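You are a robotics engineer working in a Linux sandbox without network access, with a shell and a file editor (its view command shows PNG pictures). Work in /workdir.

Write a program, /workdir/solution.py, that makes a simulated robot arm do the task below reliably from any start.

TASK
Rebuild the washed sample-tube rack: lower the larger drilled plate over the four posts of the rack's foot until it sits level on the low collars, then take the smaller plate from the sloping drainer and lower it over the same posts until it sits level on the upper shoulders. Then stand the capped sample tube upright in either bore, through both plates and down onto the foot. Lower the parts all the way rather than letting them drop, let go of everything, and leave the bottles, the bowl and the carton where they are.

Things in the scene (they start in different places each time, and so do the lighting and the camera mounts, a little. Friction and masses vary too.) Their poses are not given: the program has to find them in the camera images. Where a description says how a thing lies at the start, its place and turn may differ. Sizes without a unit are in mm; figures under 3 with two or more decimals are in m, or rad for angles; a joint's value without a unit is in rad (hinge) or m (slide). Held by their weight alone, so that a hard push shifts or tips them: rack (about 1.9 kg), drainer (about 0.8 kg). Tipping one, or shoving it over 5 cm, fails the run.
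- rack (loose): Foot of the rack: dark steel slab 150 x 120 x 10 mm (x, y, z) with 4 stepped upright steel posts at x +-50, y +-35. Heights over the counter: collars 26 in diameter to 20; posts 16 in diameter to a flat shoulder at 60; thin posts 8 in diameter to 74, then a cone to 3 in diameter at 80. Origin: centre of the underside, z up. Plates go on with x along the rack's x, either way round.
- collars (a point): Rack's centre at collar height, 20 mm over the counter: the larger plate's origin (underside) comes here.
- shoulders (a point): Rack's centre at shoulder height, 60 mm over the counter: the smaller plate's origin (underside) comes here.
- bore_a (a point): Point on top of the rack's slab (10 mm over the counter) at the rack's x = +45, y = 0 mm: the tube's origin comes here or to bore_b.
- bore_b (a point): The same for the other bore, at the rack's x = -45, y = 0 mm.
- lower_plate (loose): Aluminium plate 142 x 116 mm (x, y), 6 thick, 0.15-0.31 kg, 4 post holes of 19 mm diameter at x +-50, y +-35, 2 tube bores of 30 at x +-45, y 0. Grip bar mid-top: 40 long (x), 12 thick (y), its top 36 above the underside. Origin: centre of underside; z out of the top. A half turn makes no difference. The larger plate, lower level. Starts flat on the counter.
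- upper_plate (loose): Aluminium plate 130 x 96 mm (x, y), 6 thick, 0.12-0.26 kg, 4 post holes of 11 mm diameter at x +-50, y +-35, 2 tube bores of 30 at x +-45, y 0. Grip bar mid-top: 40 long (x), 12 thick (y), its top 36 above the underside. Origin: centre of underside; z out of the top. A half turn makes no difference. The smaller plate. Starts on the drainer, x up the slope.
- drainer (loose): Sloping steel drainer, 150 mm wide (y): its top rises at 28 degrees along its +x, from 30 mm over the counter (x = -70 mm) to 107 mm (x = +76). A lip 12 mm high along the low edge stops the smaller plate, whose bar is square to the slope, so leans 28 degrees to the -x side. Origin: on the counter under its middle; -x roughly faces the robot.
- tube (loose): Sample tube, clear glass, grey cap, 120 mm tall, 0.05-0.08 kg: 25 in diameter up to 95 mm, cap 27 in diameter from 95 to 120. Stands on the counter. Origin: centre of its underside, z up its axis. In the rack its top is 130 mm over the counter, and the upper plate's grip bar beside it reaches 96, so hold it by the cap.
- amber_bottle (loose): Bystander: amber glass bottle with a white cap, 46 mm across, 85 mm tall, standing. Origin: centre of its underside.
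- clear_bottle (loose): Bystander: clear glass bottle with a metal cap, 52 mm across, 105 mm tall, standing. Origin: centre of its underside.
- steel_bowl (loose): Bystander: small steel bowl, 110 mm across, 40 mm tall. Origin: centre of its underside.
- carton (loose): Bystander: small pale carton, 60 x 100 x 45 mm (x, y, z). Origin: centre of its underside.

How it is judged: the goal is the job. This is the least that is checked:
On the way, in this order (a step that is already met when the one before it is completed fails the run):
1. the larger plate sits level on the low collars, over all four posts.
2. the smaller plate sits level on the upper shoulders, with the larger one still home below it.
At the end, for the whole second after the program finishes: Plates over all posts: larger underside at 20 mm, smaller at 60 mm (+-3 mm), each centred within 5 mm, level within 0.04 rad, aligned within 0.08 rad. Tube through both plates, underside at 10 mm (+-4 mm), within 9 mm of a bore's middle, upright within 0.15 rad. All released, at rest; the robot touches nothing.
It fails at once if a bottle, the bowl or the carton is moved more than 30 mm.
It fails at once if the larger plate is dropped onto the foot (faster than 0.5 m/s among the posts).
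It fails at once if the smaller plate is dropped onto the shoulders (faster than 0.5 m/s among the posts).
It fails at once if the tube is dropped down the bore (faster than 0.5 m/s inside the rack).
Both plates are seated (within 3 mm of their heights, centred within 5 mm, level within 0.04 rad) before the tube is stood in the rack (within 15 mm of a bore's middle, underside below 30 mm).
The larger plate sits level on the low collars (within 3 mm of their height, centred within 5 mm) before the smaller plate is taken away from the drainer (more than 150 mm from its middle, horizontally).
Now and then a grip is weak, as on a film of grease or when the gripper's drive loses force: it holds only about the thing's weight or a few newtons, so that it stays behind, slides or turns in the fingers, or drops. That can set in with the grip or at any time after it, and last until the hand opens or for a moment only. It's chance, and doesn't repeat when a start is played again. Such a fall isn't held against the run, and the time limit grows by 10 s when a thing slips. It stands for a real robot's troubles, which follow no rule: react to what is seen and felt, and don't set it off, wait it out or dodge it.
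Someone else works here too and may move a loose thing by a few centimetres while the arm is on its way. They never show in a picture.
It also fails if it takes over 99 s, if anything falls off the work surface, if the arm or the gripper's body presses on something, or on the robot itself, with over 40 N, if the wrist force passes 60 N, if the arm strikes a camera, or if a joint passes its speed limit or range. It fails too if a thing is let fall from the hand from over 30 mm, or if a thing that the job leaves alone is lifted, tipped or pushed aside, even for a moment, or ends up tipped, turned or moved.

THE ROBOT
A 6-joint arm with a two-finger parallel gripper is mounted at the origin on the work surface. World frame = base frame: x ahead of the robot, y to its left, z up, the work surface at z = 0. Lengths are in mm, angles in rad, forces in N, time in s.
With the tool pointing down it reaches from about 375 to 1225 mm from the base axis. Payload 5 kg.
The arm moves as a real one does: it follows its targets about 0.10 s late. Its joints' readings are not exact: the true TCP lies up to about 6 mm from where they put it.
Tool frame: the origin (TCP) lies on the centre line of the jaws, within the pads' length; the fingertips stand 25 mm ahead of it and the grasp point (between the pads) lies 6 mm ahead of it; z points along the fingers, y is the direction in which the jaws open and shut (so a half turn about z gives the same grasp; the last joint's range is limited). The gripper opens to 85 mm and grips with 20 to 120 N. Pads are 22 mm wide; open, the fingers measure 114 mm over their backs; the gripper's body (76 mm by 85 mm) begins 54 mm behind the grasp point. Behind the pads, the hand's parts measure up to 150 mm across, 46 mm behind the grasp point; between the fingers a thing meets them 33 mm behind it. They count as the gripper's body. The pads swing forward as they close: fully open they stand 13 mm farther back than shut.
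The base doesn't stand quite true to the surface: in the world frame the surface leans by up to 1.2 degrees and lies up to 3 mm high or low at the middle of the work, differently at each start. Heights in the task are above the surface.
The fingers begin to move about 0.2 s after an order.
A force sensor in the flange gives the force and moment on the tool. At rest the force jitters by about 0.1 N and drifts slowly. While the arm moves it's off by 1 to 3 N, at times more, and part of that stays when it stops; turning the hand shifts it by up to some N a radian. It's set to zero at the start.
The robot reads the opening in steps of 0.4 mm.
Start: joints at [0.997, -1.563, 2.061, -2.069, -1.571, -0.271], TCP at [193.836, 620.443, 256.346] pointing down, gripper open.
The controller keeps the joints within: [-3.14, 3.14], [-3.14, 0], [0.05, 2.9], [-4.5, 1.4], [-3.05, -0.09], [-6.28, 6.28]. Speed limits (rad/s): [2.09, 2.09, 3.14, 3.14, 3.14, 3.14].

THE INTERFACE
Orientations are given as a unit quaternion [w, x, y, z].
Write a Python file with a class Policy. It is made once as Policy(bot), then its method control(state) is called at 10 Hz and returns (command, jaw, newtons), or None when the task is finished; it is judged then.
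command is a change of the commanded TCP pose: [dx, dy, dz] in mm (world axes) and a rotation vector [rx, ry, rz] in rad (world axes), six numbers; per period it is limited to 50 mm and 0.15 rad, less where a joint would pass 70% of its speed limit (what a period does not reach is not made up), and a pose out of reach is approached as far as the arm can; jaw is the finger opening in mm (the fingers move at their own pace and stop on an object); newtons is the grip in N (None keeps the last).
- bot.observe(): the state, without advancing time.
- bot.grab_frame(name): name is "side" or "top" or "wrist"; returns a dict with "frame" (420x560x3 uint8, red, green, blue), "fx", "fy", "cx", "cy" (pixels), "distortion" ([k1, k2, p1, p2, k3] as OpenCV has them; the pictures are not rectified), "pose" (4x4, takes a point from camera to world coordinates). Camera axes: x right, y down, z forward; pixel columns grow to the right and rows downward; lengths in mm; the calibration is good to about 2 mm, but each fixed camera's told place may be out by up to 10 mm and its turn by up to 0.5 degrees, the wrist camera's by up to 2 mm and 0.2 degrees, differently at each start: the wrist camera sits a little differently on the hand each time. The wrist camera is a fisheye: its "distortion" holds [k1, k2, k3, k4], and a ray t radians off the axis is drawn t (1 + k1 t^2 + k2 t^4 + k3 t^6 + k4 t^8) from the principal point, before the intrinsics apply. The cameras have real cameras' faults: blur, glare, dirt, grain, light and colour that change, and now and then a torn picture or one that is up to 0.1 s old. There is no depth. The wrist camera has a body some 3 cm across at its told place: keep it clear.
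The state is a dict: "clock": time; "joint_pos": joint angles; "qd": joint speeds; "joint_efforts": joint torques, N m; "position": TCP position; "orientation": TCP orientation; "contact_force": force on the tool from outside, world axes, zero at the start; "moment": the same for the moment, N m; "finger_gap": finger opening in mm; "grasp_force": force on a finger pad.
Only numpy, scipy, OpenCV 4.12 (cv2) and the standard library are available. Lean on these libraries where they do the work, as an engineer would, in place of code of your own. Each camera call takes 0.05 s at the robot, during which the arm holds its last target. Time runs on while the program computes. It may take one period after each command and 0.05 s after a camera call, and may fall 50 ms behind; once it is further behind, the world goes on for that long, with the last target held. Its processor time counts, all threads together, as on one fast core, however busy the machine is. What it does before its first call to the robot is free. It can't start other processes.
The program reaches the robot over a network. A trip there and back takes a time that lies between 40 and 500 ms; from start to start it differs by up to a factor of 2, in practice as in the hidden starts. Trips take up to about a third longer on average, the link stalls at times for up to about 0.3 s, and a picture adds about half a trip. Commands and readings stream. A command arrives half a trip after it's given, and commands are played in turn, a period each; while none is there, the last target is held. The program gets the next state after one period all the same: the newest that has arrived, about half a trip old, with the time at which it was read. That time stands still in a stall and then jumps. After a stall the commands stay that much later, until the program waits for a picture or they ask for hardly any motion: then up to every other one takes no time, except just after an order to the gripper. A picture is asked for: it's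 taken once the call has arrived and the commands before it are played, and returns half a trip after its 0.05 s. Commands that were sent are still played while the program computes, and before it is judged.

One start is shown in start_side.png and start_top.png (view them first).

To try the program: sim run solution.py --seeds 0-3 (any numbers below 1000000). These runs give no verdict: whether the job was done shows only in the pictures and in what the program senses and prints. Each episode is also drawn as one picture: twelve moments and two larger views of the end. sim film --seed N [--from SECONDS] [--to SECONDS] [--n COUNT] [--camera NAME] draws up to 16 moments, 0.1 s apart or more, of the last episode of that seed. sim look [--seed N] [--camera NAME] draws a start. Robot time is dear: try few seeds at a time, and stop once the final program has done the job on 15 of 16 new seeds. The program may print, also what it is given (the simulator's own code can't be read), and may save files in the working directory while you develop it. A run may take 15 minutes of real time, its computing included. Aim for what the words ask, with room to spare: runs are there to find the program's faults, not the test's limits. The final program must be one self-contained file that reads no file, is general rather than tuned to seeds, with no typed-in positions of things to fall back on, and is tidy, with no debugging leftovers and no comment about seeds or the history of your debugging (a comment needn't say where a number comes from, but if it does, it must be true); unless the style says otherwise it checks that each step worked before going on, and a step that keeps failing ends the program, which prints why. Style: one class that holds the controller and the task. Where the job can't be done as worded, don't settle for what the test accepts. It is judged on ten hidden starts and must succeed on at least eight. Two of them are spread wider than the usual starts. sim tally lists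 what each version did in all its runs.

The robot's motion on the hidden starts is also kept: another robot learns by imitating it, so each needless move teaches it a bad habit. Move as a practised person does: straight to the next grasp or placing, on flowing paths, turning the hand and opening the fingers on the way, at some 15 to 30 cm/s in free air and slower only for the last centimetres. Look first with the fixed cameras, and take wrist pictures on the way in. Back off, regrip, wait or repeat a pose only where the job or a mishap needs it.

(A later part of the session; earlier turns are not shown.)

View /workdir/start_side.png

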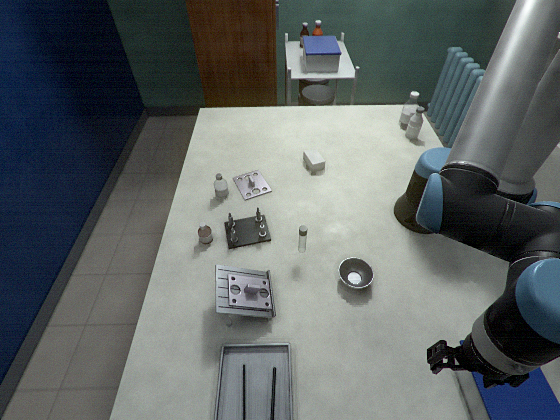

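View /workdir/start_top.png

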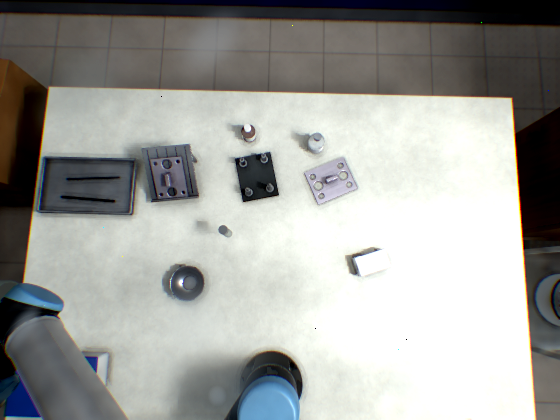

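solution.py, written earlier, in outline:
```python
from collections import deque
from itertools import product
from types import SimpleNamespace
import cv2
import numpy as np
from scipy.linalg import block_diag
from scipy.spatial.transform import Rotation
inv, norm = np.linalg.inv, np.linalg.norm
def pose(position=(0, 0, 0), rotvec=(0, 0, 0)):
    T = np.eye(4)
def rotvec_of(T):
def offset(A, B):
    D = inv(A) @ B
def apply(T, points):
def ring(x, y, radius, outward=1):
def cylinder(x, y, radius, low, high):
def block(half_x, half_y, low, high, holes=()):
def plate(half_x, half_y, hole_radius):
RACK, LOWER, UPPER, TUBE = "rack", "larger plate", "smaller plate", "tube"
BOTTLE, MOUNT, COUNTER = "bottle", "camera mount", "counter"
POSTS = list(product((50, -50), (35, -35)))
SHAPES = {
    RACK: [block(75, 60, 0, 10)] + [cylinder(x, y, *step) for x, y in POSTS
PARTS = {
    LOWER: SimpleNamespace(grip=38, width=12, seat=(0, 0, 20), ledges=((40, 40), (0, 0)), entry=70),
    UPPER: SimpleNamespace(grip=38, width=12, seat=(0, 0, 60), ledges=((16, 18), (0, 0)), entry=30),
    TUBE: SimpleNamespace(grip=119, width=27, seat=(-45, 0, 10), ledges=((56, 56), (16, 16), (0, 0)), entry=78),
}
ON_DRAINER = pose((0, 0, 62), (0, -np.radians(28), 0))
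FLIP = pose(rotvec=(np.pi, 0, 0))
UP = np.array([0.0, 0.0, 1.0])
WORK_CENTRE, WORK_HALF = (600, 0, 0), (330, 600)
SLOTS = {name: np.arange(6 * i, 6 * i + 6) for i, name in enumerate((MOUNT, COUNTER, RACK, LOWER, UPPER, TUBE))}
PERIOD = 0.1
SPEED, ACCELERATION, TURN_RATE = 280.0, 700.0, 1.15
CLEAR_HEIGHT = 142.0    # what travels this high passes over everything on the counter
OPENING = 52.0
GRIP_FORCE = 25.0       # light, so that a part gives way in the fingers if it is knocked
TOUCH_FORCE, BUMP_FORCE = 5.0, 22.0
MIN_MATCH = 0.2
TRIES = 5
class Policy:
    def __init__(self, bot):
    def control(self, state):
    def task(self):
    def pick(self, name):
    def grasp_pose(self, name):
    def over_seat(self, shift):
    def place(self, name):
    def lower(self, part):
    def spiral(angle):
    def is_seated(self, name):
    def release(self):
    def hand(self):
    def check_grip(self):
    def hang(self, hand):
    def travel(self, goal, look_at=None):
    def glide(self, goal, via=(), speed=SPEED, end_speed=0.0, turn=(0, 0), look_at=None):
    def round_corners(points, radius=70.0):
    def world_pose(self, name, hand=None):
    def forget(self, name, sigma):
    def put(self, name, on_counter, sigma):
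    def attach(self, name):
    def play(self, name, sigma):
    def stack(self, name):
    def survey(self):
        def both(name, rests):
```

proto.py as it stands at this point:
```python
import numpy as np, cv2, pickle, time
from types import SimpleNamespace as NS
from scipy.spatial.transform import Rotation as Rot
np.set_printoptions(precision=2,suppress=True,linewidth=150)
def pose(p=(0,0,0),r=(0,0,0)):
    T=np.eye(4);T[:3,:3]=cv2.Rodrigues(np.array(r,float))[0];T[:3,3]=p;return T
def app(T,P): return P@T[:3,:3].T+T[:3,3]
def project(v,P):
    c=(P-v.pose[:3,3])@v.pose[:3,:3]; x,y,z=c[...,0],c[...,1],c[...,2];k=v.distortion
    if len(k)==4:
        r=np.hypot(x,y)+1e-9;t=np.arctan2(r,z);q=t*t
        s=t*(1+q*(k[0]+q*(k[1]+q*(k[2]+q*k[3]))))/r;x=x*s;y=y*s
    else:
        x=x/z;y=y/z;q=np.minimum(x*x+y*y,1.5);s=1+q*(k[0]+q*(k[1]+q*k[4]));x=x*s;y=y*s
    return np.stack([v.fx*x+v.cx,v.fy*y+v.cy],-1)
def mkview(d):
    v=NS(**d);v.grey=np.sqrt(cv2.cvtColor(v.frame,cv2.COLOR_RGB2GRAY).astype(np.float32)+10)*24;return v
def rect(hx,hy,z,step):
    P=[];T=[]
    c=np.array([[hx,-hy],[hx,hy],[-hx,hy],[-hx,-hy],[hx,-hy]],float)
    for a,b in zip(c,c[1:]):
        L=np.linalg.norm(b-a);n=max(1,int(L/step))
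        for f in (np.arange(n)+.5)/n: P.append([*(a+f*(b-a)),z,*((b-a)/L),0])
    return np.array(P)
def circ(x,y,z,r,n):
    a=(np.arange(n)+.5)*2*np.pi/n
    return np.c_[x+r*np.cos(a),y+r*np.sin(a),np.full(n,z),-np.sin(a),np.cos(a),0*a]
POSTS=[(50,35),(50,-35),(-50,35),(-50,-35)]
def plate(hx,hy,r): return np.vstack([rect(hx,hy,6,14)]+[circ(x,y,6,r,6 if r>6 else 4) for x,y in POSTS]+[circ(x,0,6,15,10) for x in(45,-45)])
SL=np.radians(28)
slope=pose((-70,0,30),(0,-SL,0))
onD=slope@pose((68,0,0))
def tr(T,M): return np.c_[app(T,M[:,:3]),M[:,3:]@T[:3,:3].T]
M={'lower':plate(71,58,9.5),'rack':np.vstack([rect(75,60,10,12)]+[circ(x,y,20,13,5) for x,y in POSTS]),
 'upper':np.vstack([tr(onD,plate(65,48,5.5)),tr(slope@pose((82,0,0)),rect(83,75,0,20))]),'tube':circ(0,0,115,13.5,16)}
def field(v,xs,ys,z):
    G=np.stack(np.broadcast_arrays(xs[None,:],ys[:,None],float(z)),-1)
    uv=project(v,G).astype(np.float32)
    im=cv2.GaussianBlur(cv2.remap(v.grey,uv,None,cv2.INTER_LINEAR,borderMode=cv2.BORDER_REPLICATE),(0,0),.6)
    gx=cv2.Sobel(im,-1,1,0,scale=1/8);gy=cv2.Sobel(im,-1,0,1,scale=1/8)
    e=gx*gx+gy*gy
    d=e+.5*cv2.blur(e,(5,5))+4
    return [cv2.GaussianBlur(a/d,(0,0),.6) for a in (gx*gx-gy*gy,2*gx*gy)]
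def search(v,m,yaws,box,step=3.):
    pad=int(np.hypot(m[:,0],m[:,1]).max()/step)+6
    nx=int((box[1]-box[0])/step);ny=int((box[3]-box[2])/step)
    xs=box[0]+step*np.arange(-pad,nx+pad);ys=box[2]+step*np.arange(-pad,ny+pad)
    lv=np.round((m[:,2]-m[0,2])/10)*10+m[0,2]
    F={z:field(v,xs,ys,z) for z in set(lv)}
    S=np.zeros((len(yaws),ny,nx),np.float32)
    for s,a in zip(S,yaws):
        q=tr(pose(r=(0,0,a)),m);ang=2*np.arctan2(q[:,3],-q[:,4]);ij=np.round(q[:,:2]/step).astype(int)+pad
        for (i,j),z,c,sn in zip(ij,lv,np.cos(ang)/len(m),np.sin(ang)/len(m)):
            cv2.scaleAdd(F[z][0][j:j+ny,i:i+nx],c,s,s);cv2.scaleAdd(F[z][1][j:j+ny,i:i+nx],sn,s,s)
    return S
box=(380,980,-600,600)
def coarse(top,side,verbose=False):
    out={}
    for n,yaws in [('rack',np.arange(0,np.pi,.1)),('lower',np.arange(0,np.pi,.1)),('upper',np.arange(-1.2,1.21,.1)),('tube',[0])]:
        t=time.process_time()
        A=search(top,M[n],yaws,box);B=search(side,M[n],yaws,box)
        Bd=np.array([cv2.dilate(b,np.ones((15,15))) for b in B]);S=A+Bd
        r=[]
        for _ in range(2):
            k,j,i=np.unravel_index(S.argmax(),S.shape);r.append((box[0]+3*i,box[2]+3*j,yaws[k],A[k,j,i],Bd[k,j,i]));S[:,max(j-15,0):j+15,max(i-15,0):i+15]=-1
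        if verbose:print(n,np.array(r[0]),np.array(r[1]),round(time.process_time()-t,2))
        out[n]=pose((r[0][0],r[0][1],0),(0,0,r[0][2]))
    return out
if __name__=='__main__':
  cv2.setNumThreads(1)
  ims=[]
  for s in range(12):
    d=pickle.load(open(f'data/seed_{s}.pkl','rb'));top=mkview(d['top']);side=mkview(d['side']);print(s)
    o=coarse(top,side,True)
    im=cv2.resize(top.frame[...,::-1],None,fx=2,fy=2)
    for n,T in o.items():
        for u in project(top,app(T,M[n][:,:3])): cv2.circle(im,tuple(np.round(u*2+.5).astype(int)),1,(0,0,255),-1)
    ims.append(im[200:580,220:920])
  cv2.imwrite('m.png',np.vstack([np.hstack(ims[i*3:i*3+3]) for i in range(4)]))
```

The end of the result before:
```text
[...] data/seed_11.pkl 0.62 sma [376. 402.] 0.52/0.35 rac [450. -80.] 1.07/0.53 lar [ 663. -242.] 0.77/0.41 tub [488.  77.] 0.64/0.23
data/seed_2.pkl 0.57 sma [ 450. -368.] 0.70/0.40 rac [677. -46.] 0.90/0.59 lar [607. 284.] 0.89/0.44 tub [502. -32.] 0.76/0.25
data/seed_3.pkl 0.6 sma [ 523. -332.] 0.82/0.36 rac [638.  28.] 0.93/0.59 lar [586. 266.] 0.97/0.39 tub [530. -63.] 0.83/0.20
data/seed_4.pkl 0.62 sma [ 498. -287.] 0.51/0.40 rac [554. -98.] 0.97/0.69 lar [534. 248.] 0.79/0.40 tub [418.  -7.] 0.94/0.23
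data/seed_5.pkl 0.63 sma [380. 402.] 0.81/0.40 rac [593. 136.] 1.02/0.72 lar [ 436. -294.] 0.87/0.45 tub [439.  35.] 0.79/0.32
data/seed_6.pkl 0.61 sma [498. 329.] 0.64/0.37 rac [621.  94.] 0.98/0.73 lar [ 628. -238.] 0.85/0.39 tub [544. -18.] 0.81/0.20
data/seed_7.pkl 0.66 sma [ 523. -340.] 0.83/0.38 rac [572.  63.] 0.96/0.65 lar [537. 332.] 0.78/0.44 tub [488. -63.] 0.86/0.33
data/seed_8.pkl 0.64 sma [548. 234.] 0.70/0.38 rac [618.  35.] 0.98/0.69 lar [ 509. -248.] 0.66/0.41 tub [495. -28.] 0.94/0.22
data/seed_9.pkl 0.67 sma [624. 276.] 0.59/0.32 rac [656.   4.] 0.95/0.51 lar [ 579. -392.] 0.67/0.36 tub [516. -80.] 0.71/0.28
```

```bash
cd /workdir; mkdir -p logs; cat > wrap.py <<'E'

import pickle, time, copy, traceback
np.set_printoptions(precision=2,suppress=True,linewidth=170)
Base=Policy
class Rec:
    def __init__(s,bot): s.bot=bot;s.frames=[]
    def observe(s): return s.bot.observe()
    def grab_frame(s,n):
        d=s.bot.grab_frame(n);s.frames.append((n,d));return d
class Policy(Base):
    def __init__(s,bot):
        s.log=[];s.ops=[];s.notes=[];s.depth=0;super().__init__(Rec(bot));s.st0=s.state
    def say(s,*a):
        t=f"{s.state['clock']:.1f} "+' '.join(str(x) for x in a);s.notes.append(t)
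        if VERBOSE:print(t)
    def control(s,st):
        try:r=super().control(st)
        except Exception: print(traceback.format_exc());r=None
        s.log.append((st,s.target.copy(),s.jaw,s.held))
        if r is None or (st['clock']>97 and not hasattr(s,'dumped')):
            s.dumped=1
            k=int(abs(s.bot.frames[1][1]['pose'][:3,3]).sum()*1000)%100000
            pickle.dump(dict(log=s.log,ops=s.ops,frames=s.bot.frames,st=s.st0,notes=s.notes),open(f'logs/{k}.pkl','wb'));print('LOG',k)
        return r
    def snap(s): return dict(poses=dict(s.poses),cov=s.cov.copy(),held=s.held,stacked=dict(s.stacked),state=s.state,target=s.target.copy())
    def picture(s,c):
        v=super().picture(c);v.idx=len(s.bot.frames)-1;return v
    def track(s,v,n):
        s.ops.append(('track',v.idx,n,s.snap()));b=s.poses[n];t=time.process_time();s.fits=[];r=super().track(v,n)
        o=offset(b,s.poses[n]);s.say('track',n,'held'*(n==s.held),r,np.array([f.match for f in s.fits]),o[:3],np.degrees(o[3:]),f'{time.process_time()-t:.2f}s');return r
    def fit(s,*a,**k):
        f=super().fit(*a,**k);getattr(s,'fits',[]).append(f);return f
    def glance(s,v,n):
        s.ops.append(('glance',v.idx,n,s.snap()));b=s.poses[n];s.fits=[];r=super().glance(v,n)
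        o=offset(b,s.poses[n]);s.say('glance',n,np.array([f.match for f in s.fits]),o[:3],np.degrees(o[3:]));return r
    def attach(s,n):
        s.ops.append(('attach',None,n,s.snap()));super().attach(n);s.say('attach',n,s.poses[n][:3,3],s.state['finger_gap'])
    def stack(s,n):
        s.ops.append(('stack',None,n,s.snap()));o=offset(s.poses[RACK]@pose(PARTS[n].seat),s.world_pose(n))
        m=offset(np.eye(4),s.poses[MOUNT])
        s.say('STACK',n,o[:3],np.degrees(o[3:]),'mount',m[:3],np.degrees(m[3:]),'counter',round(s.poses[COUNTER][2,3],1),np.degrees(rotvec_of(s.poses[COUNTER])));return super().stack(n)
    def spiral(s,a):
        s.ang=a;return Base.spiral(a)
    def lower(s,part):
        t=s.state['clock'];s.ang=0;s.say('lower');i0=len(s.log)
        r=yield from super().lower(part)
        s.say('lowered in',round(s.state['clock']-t,1),'spiral',round(s.ang,1))
        if TRUTH and s.held==LOWER:
            c=offset(s.poses[RACK]@pose(part.seat),s.target@s.poses[s.held])[:3];z0=c[2];c[2]=28
            yield from s.glide(s.over_seat(c),speed=50)
            for ax in (0,1,0):
                e=[]
                for sg in (1,-1):
                    for _ in range(4):yield
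                    f0=s.state['contact_force'];q=c.copy()
                    for i in range(22):
                        q[ax]+=sg*.2;s.target=s.over_seat(q);yield
                        f=(s.state['contact_force']-f0)@s.poses[RACK][:3,:3]
                        if -sg*f[ax]>2:break
                    e.append(offset(s.poses[RACK]@pose(part.seat),s.world_pose(s.held))[ax]);s.target=s.over_seat(c)
                c[ax]=np.mean(e);s.target=s.over_seat(c);s.say('TRUTH',ax,np.array(e),round(c[ax],2))
            s.ops.append(('truth',None,(s.over_seat(c),z0),s.snap()))
            c[2]=z0+.5;yield from s.glide(s.over_seat(c),speed=40)
            for _ in range(2):yield
        return r
E
cat > dev.sh <<'E'
#!/bin/bash
# dev.sh seeds verbose truth
(cat solution.py; echo "VERBOSE=${2:-1};TRUTH=${3:-0}"; cat wrap.py) > dev.py
sim run dev.py --seeds $1 | tee out.txt
python3 - <<'P'
import re,os
s=None
for l in open('out.txt'):
    m=re.match(r'seed (\d+):',l)
    if m:s=m[1]
    m=re.search(r'LOG (\d+)',l)
    if m and os.path.exists(f'logs/{m[1]}.pkl'):os.rename(f'logs/{m[1]}.pkl',f'logs/s{s}.pkl')
P
cat out.txt >> allout.txt
E
chmod +x dev.sh; ./dev.sh 0-1 1 1
cat > show.py <<'E'
import sys,pickle
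from solution import *
np.set_printoptions(precision=2,suppress=True,linewidth=170)
class Bot:
    def __init__(s,D):s.D=D;s.i=0
    def observe(s):return s.D['st']
    def grab_frame(s,n):
        s.i+=1;return s.D['frames'][s.i-1][1]
def tile(p,v,n,txt,half=70,z=3):
    r=inv(v.pose@p.poses[MOUNT])@p.world_pose(n,v.hand)
    px=p.draw(v,p.visible_outline(v,n,r),r)[1]
    c=np.clip(p.project(v,apply(r,np.array([0,0,80. if n==TUBE else 10]))).astype(int),half,(560-half,420-half))-half
    im=cv2.resize(v.frame[c[1]:c[1]+2*half,c[0]:c[0]+2*half,::-1],None,fx=z,fy=z,interpolation=cv2.INTER_CUBIC)
    for u in (px-c+.5)*z-.5: cv2.circle(im,tuple(np.round(u*8).astype(int)),6,(0,0,255),-1,cv2.LINE_AA,3)
    cv2.putText(im,txt,(3,14),0,.5,(255,0,0),1);return im
def sheet(ims,w=5):
    while len(ims)%w:ims.append(ims[0]*0)
    cv2.imwrite('m.png',np.vstack([np.hstack(ims[i:i+w]) for i in range(0,len(ims),w)]))
if __name__=='__main__':
    D=pickle.load(open(f'logs/s{sys.argv[1]}.pkl','rb'));b=Bot(D);p=Policy(b);ims=[]
    for op,i,n,sn in D['ops']:
        if op not in('track','glance'):continue
        p.__dict__.update(sn);b.i=i;v=p.picture('wrist');getattr(p,op)(v,n)
        ims.append(tile(p,v,n,f"{sn['state']['clock']:.1f} {op} {n}"))
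    sheet(ims[int(sys.argv[2]) if len(sys.argv)>2 else 0:][:20])
E
python3 show.py 0
```

View /workdir/m.png

```text
seed 0: ran (6.17 s, 0.49 s of it while the program computed)
  peaks (forces smoothed over 0.04 s; joint_speed as a share of its limit): {'wrist_N': 31.8, 'joint_speed': 0.27}
  printed:
    3.6 track larger plate  True [0.11 0.27] [-3.41 -8.02  1.25] [-0.15  0.06 -0.92] 0.03s
    4.4 glance larger plate [0.34] [-0.43 -0.27  5.59] [-0.18  0.22 -0.02]
    Stopped: the fingers missed the larger plate
    LOG 57589
seed 1: stopped at 39.32 s: the force at the wrist passed 60 N (39.32 s, 0.56 s of it while the program computed)
  peaks (forces smoothed over 0.04 s; joint_speed as a share of its limit): {'wrist_N': 60.63, 'joint_speed': 0.45}
  printed:
    3.7 track larger plate  True [0.12 0.25] [21.5   3.84 -0.6 ] [ 1.12 -0.73 -0.12] 0.03s
    4.6 glance larger plate [0.25] [-0.87 -0.1   4.25] [-0.49  0.09  0.33]
    5.0 attach larger plate [-0.89  0.   33.78] 11.748
    5.6 track larger plate held True [0.34 0.38] [-6.75 -0.05  2.67] [-0.07  2.79  0.07] 0.02s
    5.6 track rack  True [0.21 0.4 ] [  8.97 -16.09   0.17] [-0.14  0.75  0.34] 0.06s
    7.1 track larger plate held True [0.55 0.56] [ 0.65  0.09 -1.06] [-0.08 -0.09 -0.02] 0.02s
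    7.1 track rack  True [0.44 0.42] [ 0.34 -0.57 -3.37] [ 0.4   0.09 -0.28] 0.05s
    7.7 track larger plate held True [0.56 0.56] [ 0.09  0.08 -0.48] [ 0.07 -0.01  0.02] 0.02s
    7.7 track rack  True [0.53 0.53] [-0.08  0.39 -0.99] [ 0.06 -0.   -0.38] 0.05s
    8.5 lower
    10.6 lowered in 2.1 spiral 0.7
    14.0 TRUTH 0 [2.99 0.12] 1.56
    16.9 TRUTH 1 [ 1.37 -1.85] -0.24
    19.8 TRUTH 0 [ 3.07 -0.16] 1.46
    20.7 track larger plate held True [0.42 0.45] [-0.67  0.07 -0.23] [0.06 0.1  0.01] 0.03s
    20.7 STACK larger plate [0.47 0.   4.31] [ 0.08  0.14 -0.  ] mount [ 0.63 -1.08  0.18] [-0.25 -0.02 -0.02] counter 2.0 [ 0.02 -0.01 -0.  ]
    23.9 track smaller plate  True [0.19 0.55] [  8.08 -17.41  -3.37] [-1.25  1.47 -3.6 ] 0.04s
    24.8 glance smaller plate [0.57] [0.46 0.54 3.03] [-0.71 -0.18  0.04]
    25.2 attach smaller plate [ 0.43  0.   35.  ] 11.392
    27.7 track smaller plate held True [0.38 0.37] [ 0.07  0.23 -1.06] [ 0.06  0.37 -0.02] 0.03s
    27.7 track rack  True [0.38 0.39] [-1.26  0.9  -0.55] [-0.03  0.07 -0.32] 0.06s
    28.5 lower
    30.8 lowered in 2.3 spiral 0
    30.8 track smaller plate held True [0.42 0.44] [-0.65  0.07  0.08] [ 0.05  0.2  -0.04] 0.03s
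    30.8 STACK smaller plate [-0.16 -0.17  0.59] [ 0.02  0.14 -0.07] mount [ 0.77 -0.33 -0.37] [-0.16  0.07 -0.07] counter 3.1 [-0.16  0.1  -0.  ]
    32.6 track tube  True [0.13 0.58] [  7.86 -14.39  -0.69] [ 0.07  0.2  -2.17] 0.03s
    33.4 glance tube [0.6] [-0.57 -0.35 -0.88] [ 0.    0.03 -3.16]
    33.8 attach tube [ -0.66   0.   119.9 ] 25.987999999999996
    35.1 track tube held True [0.45 0.5 ] [-14.53   0.4    2.46] [ 0.22  8.32 -0.02] 0.02s
    35.1 track rack  True [0.44 0.44] [-0.38  0.29 -0.21] [ 0.11 -0.16  0.09] 0.07s
    35.5 lower
seed 0 drawn, picture: /workdir/pics/film_16_0.png
seed 1 drawn, picture: /workdir/pics/film_16_1.png
2 run
```

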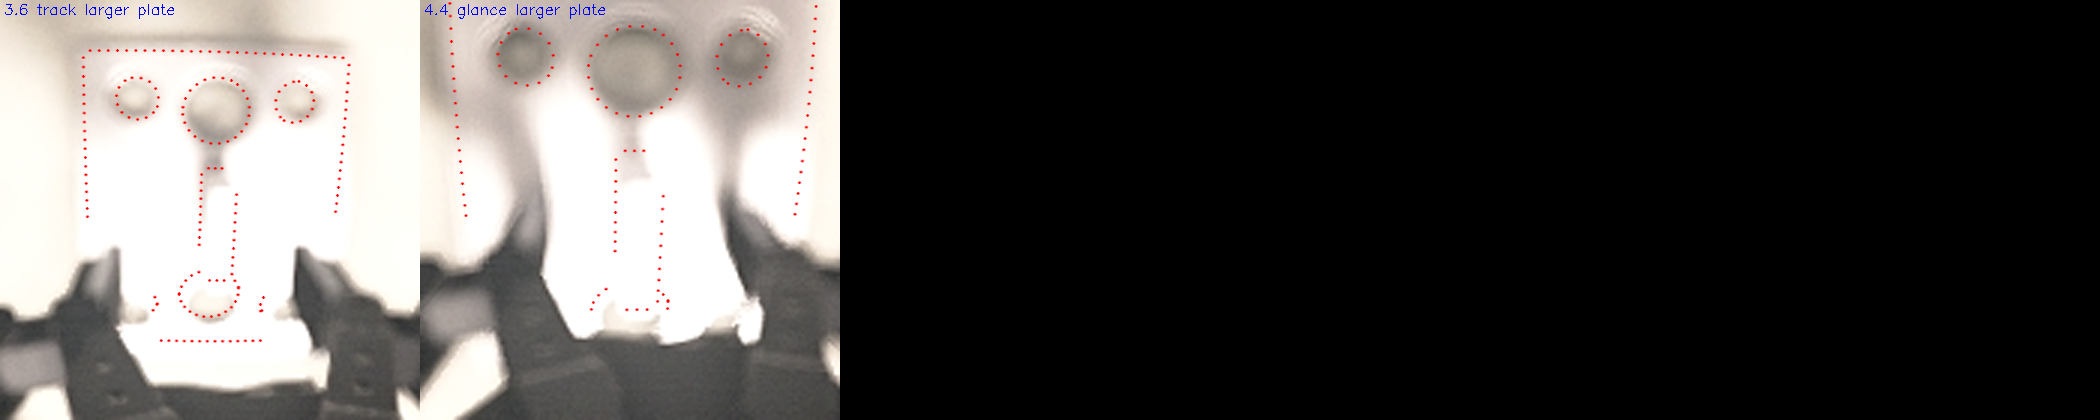

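```bash
cd /workdir; cat > t2.py <<'E'
from show import *
import glob
ims=[]
for f,s in (('data/p2_515.pkl',0),('data/p2_653.pkl',9)):
    log,pics,o=pickle.load(open(f,'rb'));d0=pickle.load(open(f'data/seed_{s}.pkl','rb'))
    for tag,d,c,st in pics:
        n=RACK if 'rack' in tag else UPPER if 'upper' in tag else TUBE if 'tube' in tag else LOWER
        p=Policy(Bot(dict(st=d0['st'],frames=[(0,d0['wrist']),(0,d)])));p.state=st;p.target=d['pose']@inv(p.camera_on_hand)
        p.forget(MOUNT,np.full(6,1e-5))
        v=p.picture('wrist');T=o[{RACK:'rack',UPPER:'upper',TUBE:'tube',LOWER:'lower'}[n]]
        if tag=='up' or 'held' in tag:
            p.held=n;p.poses[n]=pose((0,0,33))@FLIP;p.forget(n,(3,3,5,.02,.05,.02))
        else:p.put(n,inv(p.poses[COUNTER])@T,(10,10,10,.01,.01,.1))
        cov=p.cov;p.track(v,n)
        for _ in range(2):p.cov=cov;p.glance(v,n)
        f=p.fit(v,n,p.poses[n],cov);T=p.poses[n]
        print(tag.ljust(12),T[:3,3],np.degrees([T[0,2],T[1,2],np.arctan2(T[1,0],T[0,0])]),round(f.match,2),round(f.x[13],2),np.sqrt(np.diag(f.cov)[SLOTS[n]])*[1,1,1,57,57,57])
        if tag in('upper80','rack150','tube160','lower130','lower80','pre','grip','up','held190','rack220'):ims.append(tile(p,v,n,tag,80,2.5))
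sheet(ims)
E
python3 t2.py; sim film --seed 1 --from 33 --to 39.3 --n 12 --camera wrist
```

View /workdir/m.png

View /workdir/pics/film_16_1.png

```text
upper200mv   [ 623.05 -318.18   68.26] [-26.56  -4.44   8.55] 0.55 -0.54 [0.32 0.22 1.21 0.64 0.6  0.18]
upper200     [ 623.14 -318.27   68.11] [-26.04  -4.45   8.6 ] 0.56 -0.57 [0.31 0.22 1.19 0.64 0.6  0.18]
upper120     [ 624.95 -318.75   64.64] [-27.01  -3.22   8.8 ] 0.59 -0.57 [0.24 0.17 0.75 0.55 0.51 0.17]
upper80      [ 625.25 -318.97   64.43] [-27.54  -2.9    8.92] 0.6 -0.34 [0.21 0.16 0.58 0.51 0.44 0.17]
tube240mv    [ 502.97 -105.02  -20.37] [ 0.19 -0.95 -0.02] 0.62 -0.55 [1.9  0.72 7.98 0.39 0.59 5.44]
tube240      [ 502.13 -105.41  -23.12] [ 0.14 -1.04  1.21] 0.61 -0.55 [1.94 0.74 8.   0.39 0.59 5.45]
tube180      [ 505.13 -106.69  -10.87] [-0.31 -0.37  4.51] 0.61 -0.52 [1.74 0.6  5.66 0.34 0.61 5.2 ]
tube160      [ 506.41 -106.45   -7.33] [-0.62 -0.46  1.35] 0.6 -0.56 [1.59 0.61 4.73 0.33 0.61 5.13]
rack220mv    [510.54  56.94   7.22] [ -0.7    0.28 -13.92] 0.48 -0.21 [0.33 0.27 1.06 0.35 0.33 0.14]
rack220      [510.25  56.74   7.26] [  0.93   0.15 -13.5 ] 0.47 -0.5 [0.32 0.28 1.05 0.36 0.36 0.14]
rack150      [510.47  56.32   8.06] [ -0.52   0.01 -14.68] 0.47 -0.47 [0.27 0.25 0.79 0.33 0.28 0.15]
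lower220mv   [585.5 297.    0. ] [  0.     0.   -63.12] 0.15 -2.68 [0.4  0.32 1.61 0.77 0.73 0.29]
lower220     [585.5 297.    0. ] [  0.     0.   -63.12] 0.15 -3.06 [0.38 0.3  1.51 0.75 0.72 0.26]
lower130     [587.57 297.04  12.98] [ -1.71   0.95 -63.09] 0.28 -1.78 [0.26 0.23 0.94 0.75 0.56 0.2 ]
lower80      [587.18 295.9   13.43] [ -3.12   1.48 -62.74] 0.3 -1.07 [0.23 0.21 0.64 0.68 0.47 0.19]
pre          [588.99 297.19  11.78] [  1.55  -1.32 -65.01] 0.35 -0.24 [0.15 0.21 0.69 0.64 0.66 0.18]
grip         [586.77 296.35   9.08] [  1.65  -0.34 -64.  ] 0.41 -0.14 [0.15 0.26 0.9  0.68 0.74 0.22]
up           [ 2.83  0.81 27.68] [ 4.6   1.61 -0.1 ] 0.48 -0.58 [0.14 0.2  1.26 0.66 1.38 0.16]
held190      [ 3.21  0.33 28.71] [-1.21  3.34 -0.1 ] 0.42 0.07 [0.15 0.24 0.92 0.72 0.78 0.23]
held150      [ 3.17  0.39 28.92] [-1.06  3.07 -0.22] 0.46 -0.01 [0.15 0.22 0.87 0.7  0.81 0.21]
held130      [ 2.92  0.72 28.81] [ 0.32  1.84 -0.44] 0.46 -0.18 [0.14 0.23 0.93 0.72 0.86 0.22]
upper200mv   [619.73 276.58  57.22] [-26.73  -5.34  11.48] 0.46 -0.07 [0.37 0.23 1.37 0.66 0.64 0.2 ]
upper200     [619.32 276.61  58.5 ] [-27.36  -5.26  11.62] 0.46 -0.14 [0.38 0.23 1.37 0.66 0.63 0.2 ]
upper120     [617.37 276.21  62.08] [-26.4   -5.51  11.8 ] 0.5 0.05 [0.26 0.18 0.8  0.56 0.53 0.18]
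upper80      [617.03 275.88  62.84] [-26.35  -5.84  11.88] 0.5 0.25 [0.22 0.17 0.62 0.54 0.46 0.17]
tube240mv    [503.25 -84.99 -12.48] [0.62 0.44 0.71] 0.65 -0.07 [1.93 0.76 7.65 0.4  0.57 5.45]
tube240      [504.18 -84.96  -9.51] [ 0.71  0.58 -1.78] 0.65 -0.15 [1.87 0.74 7.55 0.38 0.57 5.43]
tube180      [506.49 -84.26  -6.29] [-0.66  0.19 -1.41] 0.65 -0.11 [1.71 0.67 5.26 0.33 0.57 5.23]
tube160      [504.94 -85.23  -5.5 ] [ 0.07  0.67 -0.54] 0.66 -0.04 [1.58 0.55 4.56 0.29 0.55 5.11]
rack220mv    [649.38   1.32   4.76] [0.07 1.17 7.83] 0.47 -0.52 [0.32 0.28 1.05 0.36 0.34 0.14]
rack220      [648.7    1.75   1.05] [0.8  0.99 7.76] 0.5 -0.45 [0.32 0.29 1.12 0.36 0.36 0.15]
rack150      [649.34   0.63   0.76] [-0.49  1.86  8.  ] 0.5 -0.09 [0.27 0.25 0.82 0.34 0.3  0.15]
lower220mv   [ 574.29 -402.18   12.1 ] [  0.57   1.89 -48.35] 0.35 0.78 [0.31 0.23 1.24 0.61 0.65 0.22]
lower220     [ 572.97 -401.95   13.9 ] [  1.68   3.57 -46.7 ] 0.41 0.24 [0.32 0.23 1.22 0.55 0.62 0.21]
lower130     [ 553.85 -413.41   12.02] [  4.04   1.67 -46.87] 0.46 0.6 [0.22 0.21 0.76 0.58 0.54 0.18]
lower80      [ 554.84 -414.08   13.28] [ -1.42   1.18 -45.93] 0.42 0.0 [0.21 0.21 0.56 0.55 0.47 0.19]
pre          [ 553.99 -414.45   10.04] [  3.46   3.08 -47.2 ] 0.38 0.12 [0.16 0.14 0.5  0.33 0.51 0.14]
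grip         [ 551.59 -417.18    7.25] [  1.44  -0.32 -46.47] 0.44 0.77 [0.16 0.22 0.66 0.64 0.62 0.19]
up           [ 2.85  1.23 33.05] [-0.01  0.1   0.12] 0.54 0.21 [0.14 0.18 0.64 0.65 0.6  0.15]
held190      [ 3.08  1.17 32.62] [-0.7   0.62  0.04] 0.54 0.32 [0.14 0.19 0.65 0.65 0.69 0.15]
held150      [ 2.86  0.89 31.65] [0.18 0.61 0.2 ] 0.54 0.19 [0.14 0.19 0.69 0.66 0.71 0.16]
held130      [ 2.85  0.72 30.23] [0.3  1.38 0.19] 0.53 0.16 [0.14 0.2  0.72 0.65 0.73 0.18]
picture: /workdir/pics/part_0_1.png
```

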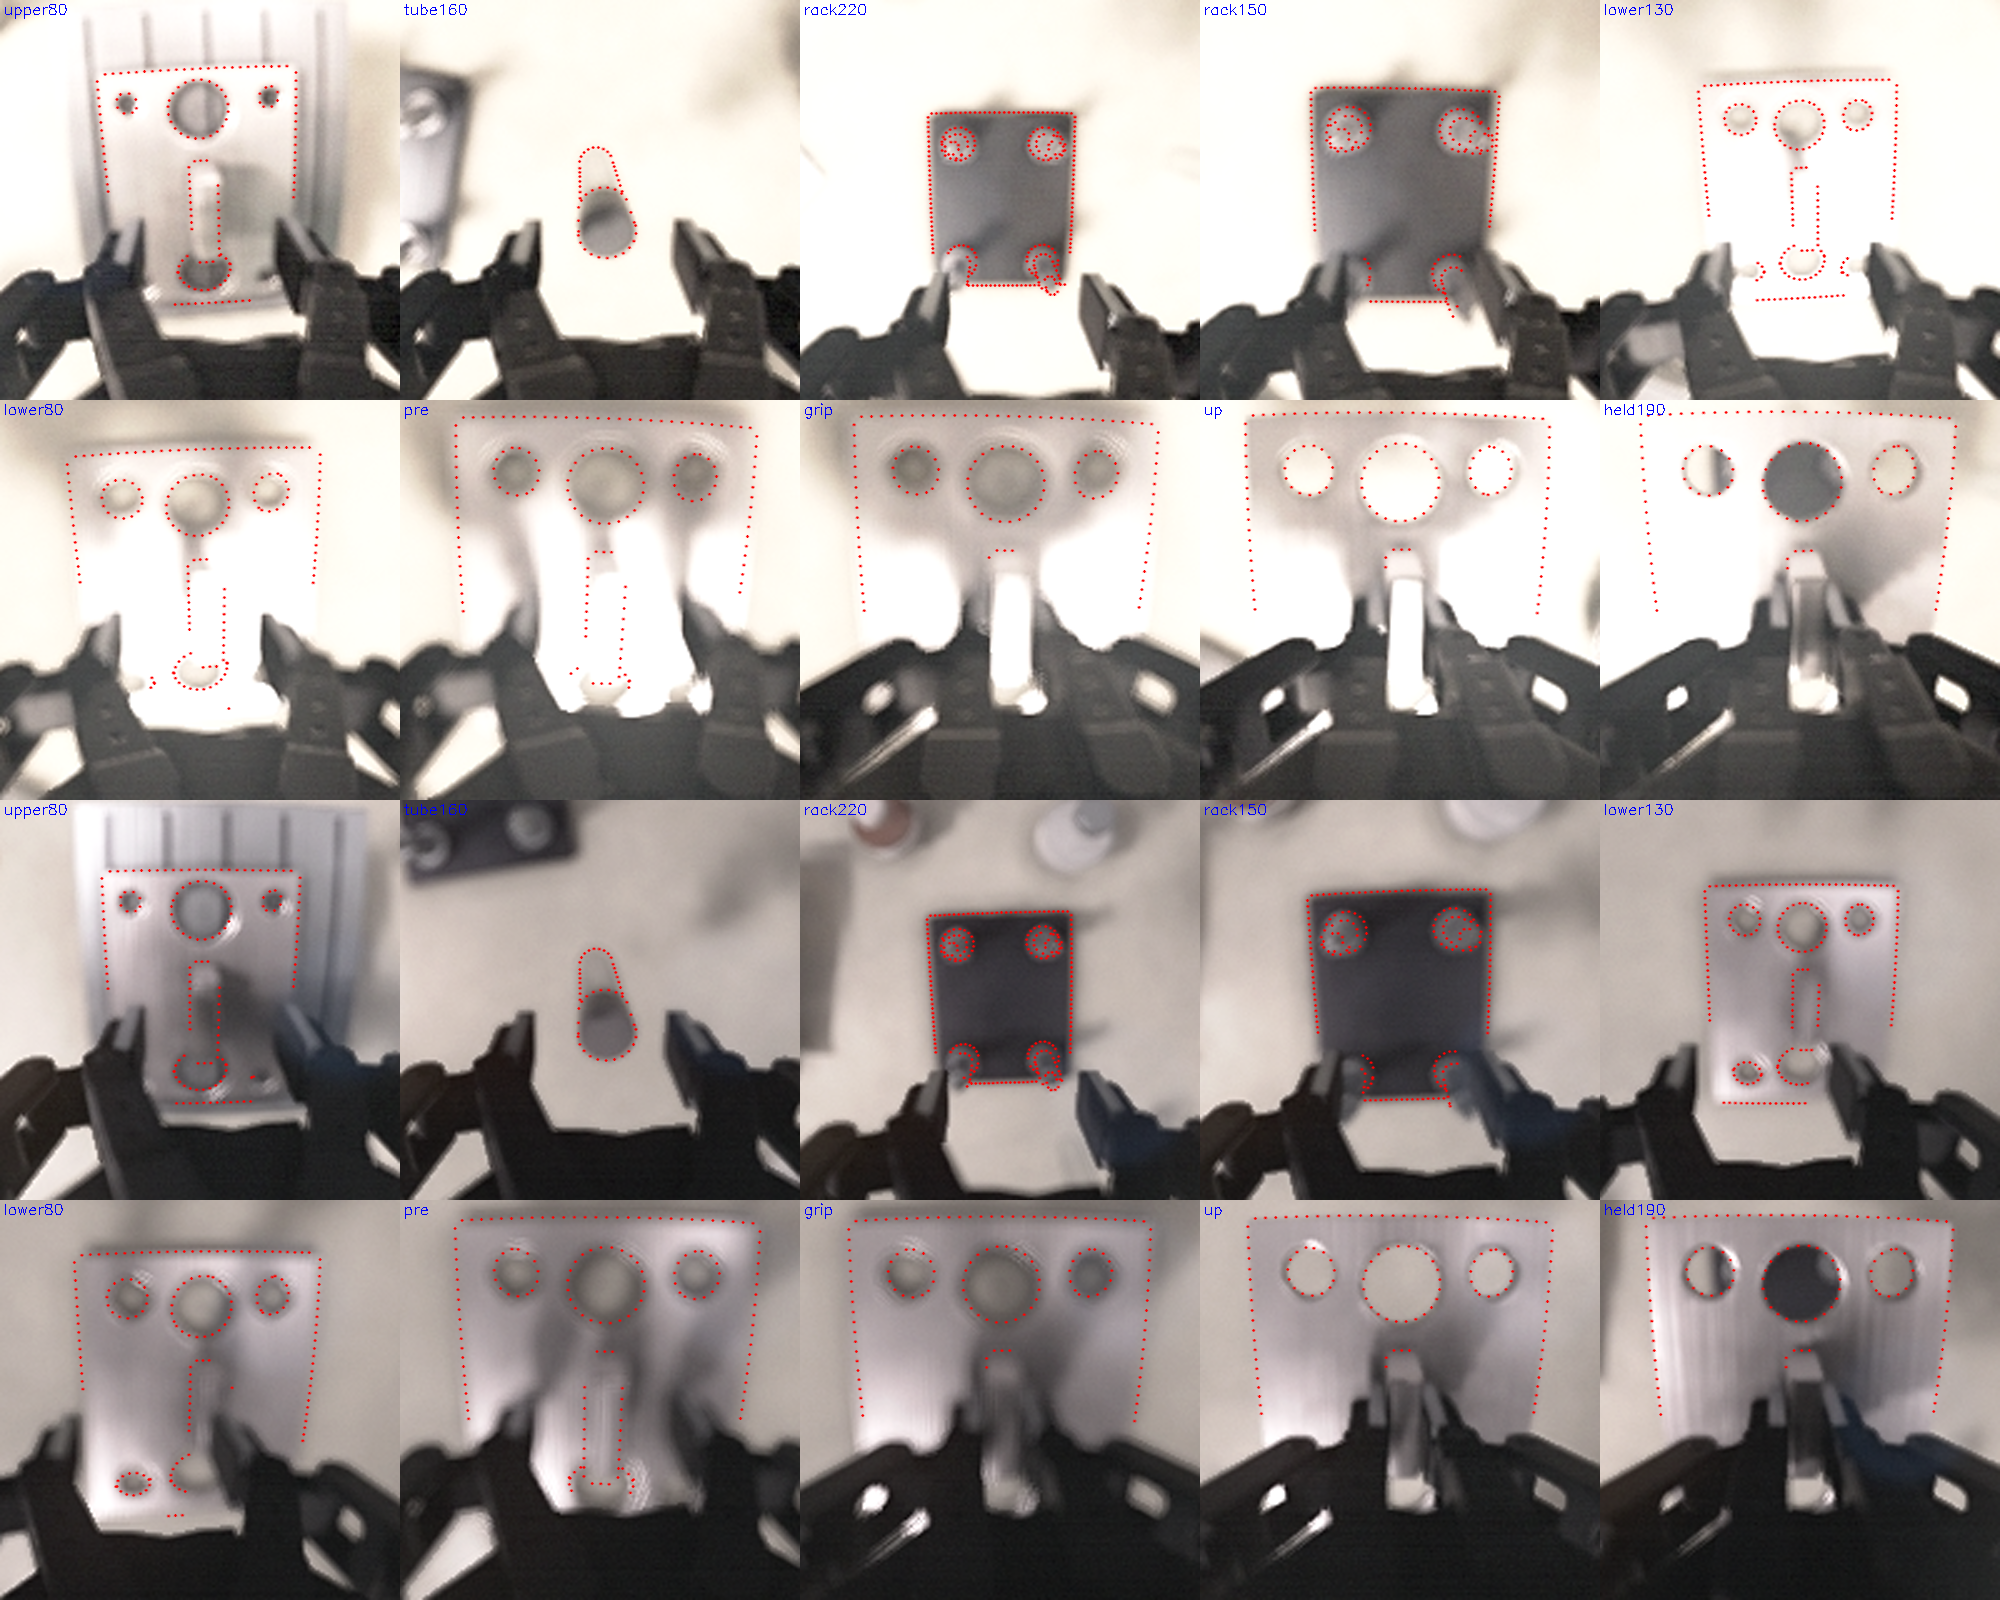

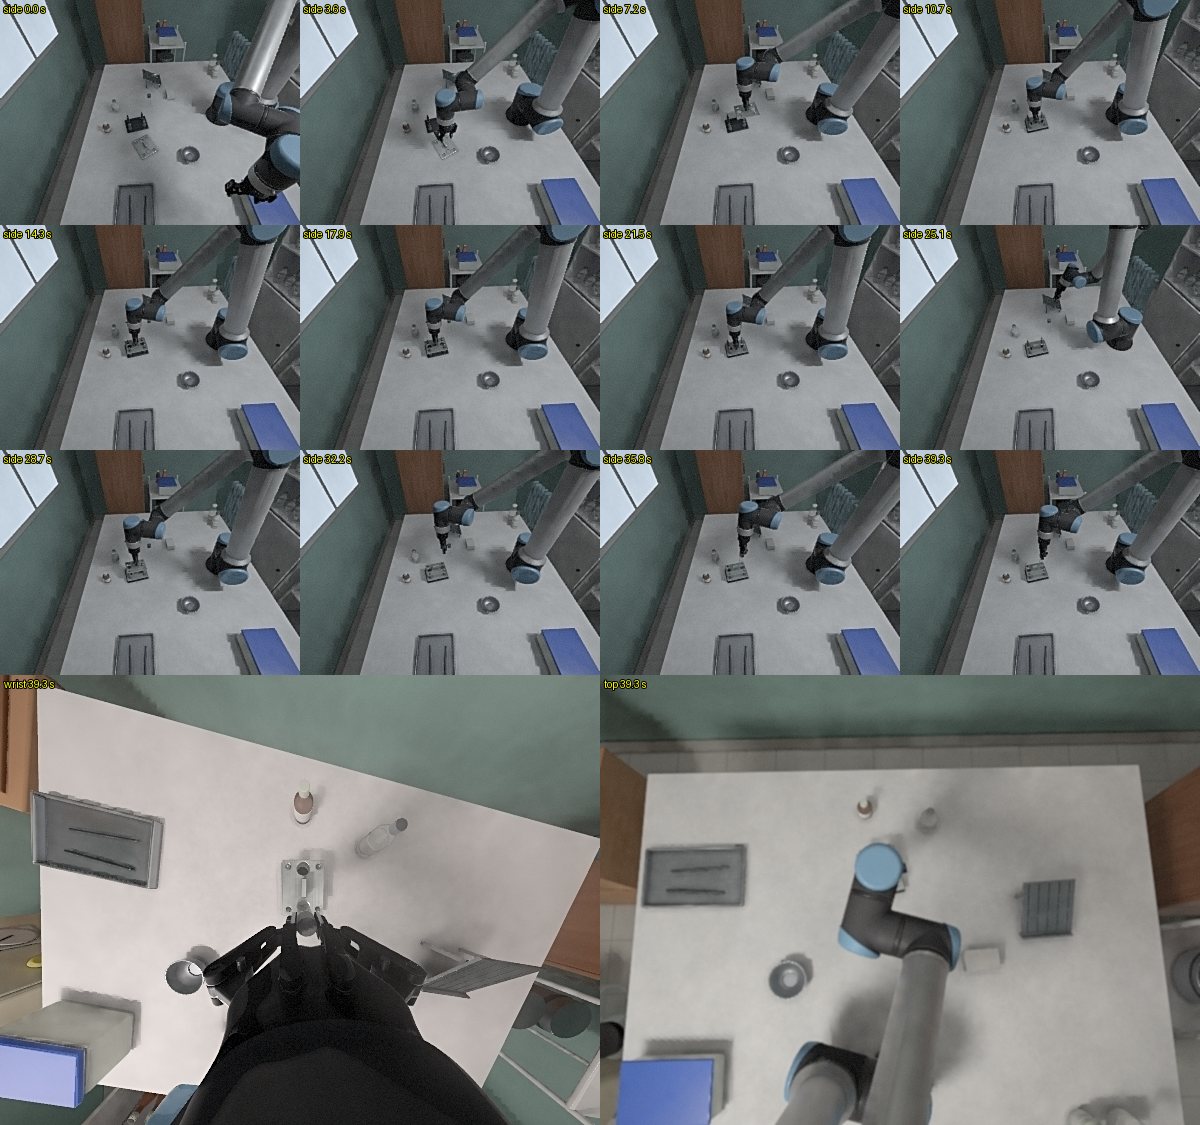

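```bash
cd /workdir; (cat solution.py; cat <<'E'
np.set_printoptions(precision=2,suppress=True,linewidth=170)
GRIP_FORCE=20.
PARTS[LOWER].grip=50
class Policy(Policy):
    def task(s):
        s.survey()
        for n in (LOWER,TUBE):
            yield from s.pick(n)
            for _ in range(3):yield
            f0=s.state['contact_force'];z0=s.target[2,3]
            for i in range(16):
                s.target=pose((0,0,-.35))@s.target;yield
                f=s.state['contact_force']-f0
                print(n,round(s.target[2,3]-z0,2),round(s.state['position'][2]-z0,2),f,round(s.state['grasp_force'],1),round(s.state['finger_gap'],1))
                if f[2]>36:break
            else:
                for i in range(8):
                    if i<2:s.target=pose((0,0,-2.5))@s.target
                    yield
                    print('fast',round(s.target[2,3]-z0,2),round(s.state['position'][2]-z0,2),s.state['contact_force']-f0,round(s.state['grasp_force'],1))
            s.target=s.hand()
            yield from s.release()
E
) > p3.py; sim run p3.py --seeds 1-2
```

```text
seed 1: ran (12.87 s, 0.68 s of it while the program computed)
  peaks (forces smoothed over 0.04 s; joint_speed as a share of its limit): {'wrist_N': 47.71, 'joint_speed': 0.52}
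  printed:
    larger plate -0.35 0.12 [-0.26  0.02 -0.23] 22.5 11.4
    larger plate -0.7 0.06 [-2.46 -0.36  6.88] 23.3 11.4
    larger plate -1.05 -0.01 [-3.99 -0.85 12.36] 24.0 11.4
    larger plate -1.4 -0.08 [-5.05 -0.75 17.98] 24.8 11.4
    larger plate -1.75 -0.15 [-5.44 -0.95 23.85] 25.6 11.4
    larger plate -2.1 -0.21 [-7.27 -0.99 29.46] 26.4 11.4
    larger plate -2.45 -0.28 [-7.78 -1.32 35.19] 27.1 11.4
    larger plate -2.8 -0.34 [-8.96 -1.66 40.73] 27.9 11.4
    tube -0.35 0.06 [ 0.33 -0.28  0.34] 22.0 26.3
    tube -0.7 -0.01 [0.04 0.44 3.85] 22.3 26.3
    tube -1.05 -0.09 [-0.25  1.29  8.6 ] 22.7 26.3
    tube -1.4 -0.17 [-0.75  1.71 13.68] 23.1 26.3
    tube -1.75 -0.25 [-0.82  2.25 18.5 ] 23.6 26.3
    tube -2.1 -0.33 [-1.53  2.88 23.62] 24.0 26.3
    tube -2.45 -0.41 [-2.11  3.53 28.35] 24.5 26.3
    tube -2.8 -0.49 [-2.11  4.15 33.53] 25.0 26.3
    tube -3.15 -0.62 [-2.11  3.2  35.8 ] 25.4 26.3
    tube -3.5 -0.75 [-2.03  2.9  38.75] 25.9 26.3
seed 2: ran (13.26 s, 0.55 s of it while the program computed)
  peaks (forces smoothed over 0.04 s; joint_speed as a share of its limit): {'wrist_N': 49.71, 'joint_speed': 0.26}; upsets: ['lower_plate was moved 19 mm at 3.1 s']
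  printed:
    larger plate -0.35 0.14 [-0.24 -0.07  0.29] 21.7 11.4
    larger plate -0.7 0.11 [-0.66 -0.67  0.92] 21.9 11.4
    larger plate -1.05 0.0 [-2.23 -0.7   7.23] 22.9 11.4
    larger plate -1.4 -0.06 [-3.85 -1.29 12.75] 23.5 11.4
    larger plate -1.75 -0.11 [-5.1  -1.08 18.16] 24.1 11.4
    larger plate -2.1 -0.17 [-6.4  -1.71 23.88] 24.8 11.4
    larger plate -2.45 -0.22 [-7.57 -1.47 29.07] 25.4 11.4
    larger plate -2.8 -0.28 [-8.42 -2.29 34.64] 26.0 11.4
    larger plate -3.15 -0.33 [-9.83 -2.   39.58] 26.6 11.4
    tube -0.35 0.08 [ 0.2  -0.09  0.09] 21.7 26.3
    tube -0.7 0.05 [-0.03 -0.17  0.86] 21.8 26.3
    tube -1.05 -0.03 [-0.48 -0.17  4.69] 22.1 26.3
    tube -1.4 -0.11 [-0.3   0.37  9.42] 22.5 26.3
    tube -1.75 -0.19 [-0.95  0.17 14.29] 22.9 26.3
    tube -2.1 -0.27 [-1.65  0.35 19.43] 23.4 26.3
    tube -2.45 -0.34 [-1.83  0.36 24.27] 23.8 26.3
    tube -2.8 -0.41 [-2.26  0.87 29.12] 24.2 26.3
    tube -3.15 -0.53 [-2.98  0.25 32.58] 24.6 26.3
    tube -3.5 -0.6 [-2.92 -1.1  31.91] 24.5 26.3
    tube -3.85 -0.76 [-2.99  0.9  40.19] 25.3 26.3
seed 1 drawn, picture: /workdir/pics/film_18_1.png
seed 2 drawn, picture: /workdir/pics/film_18_2.png
2 run
```

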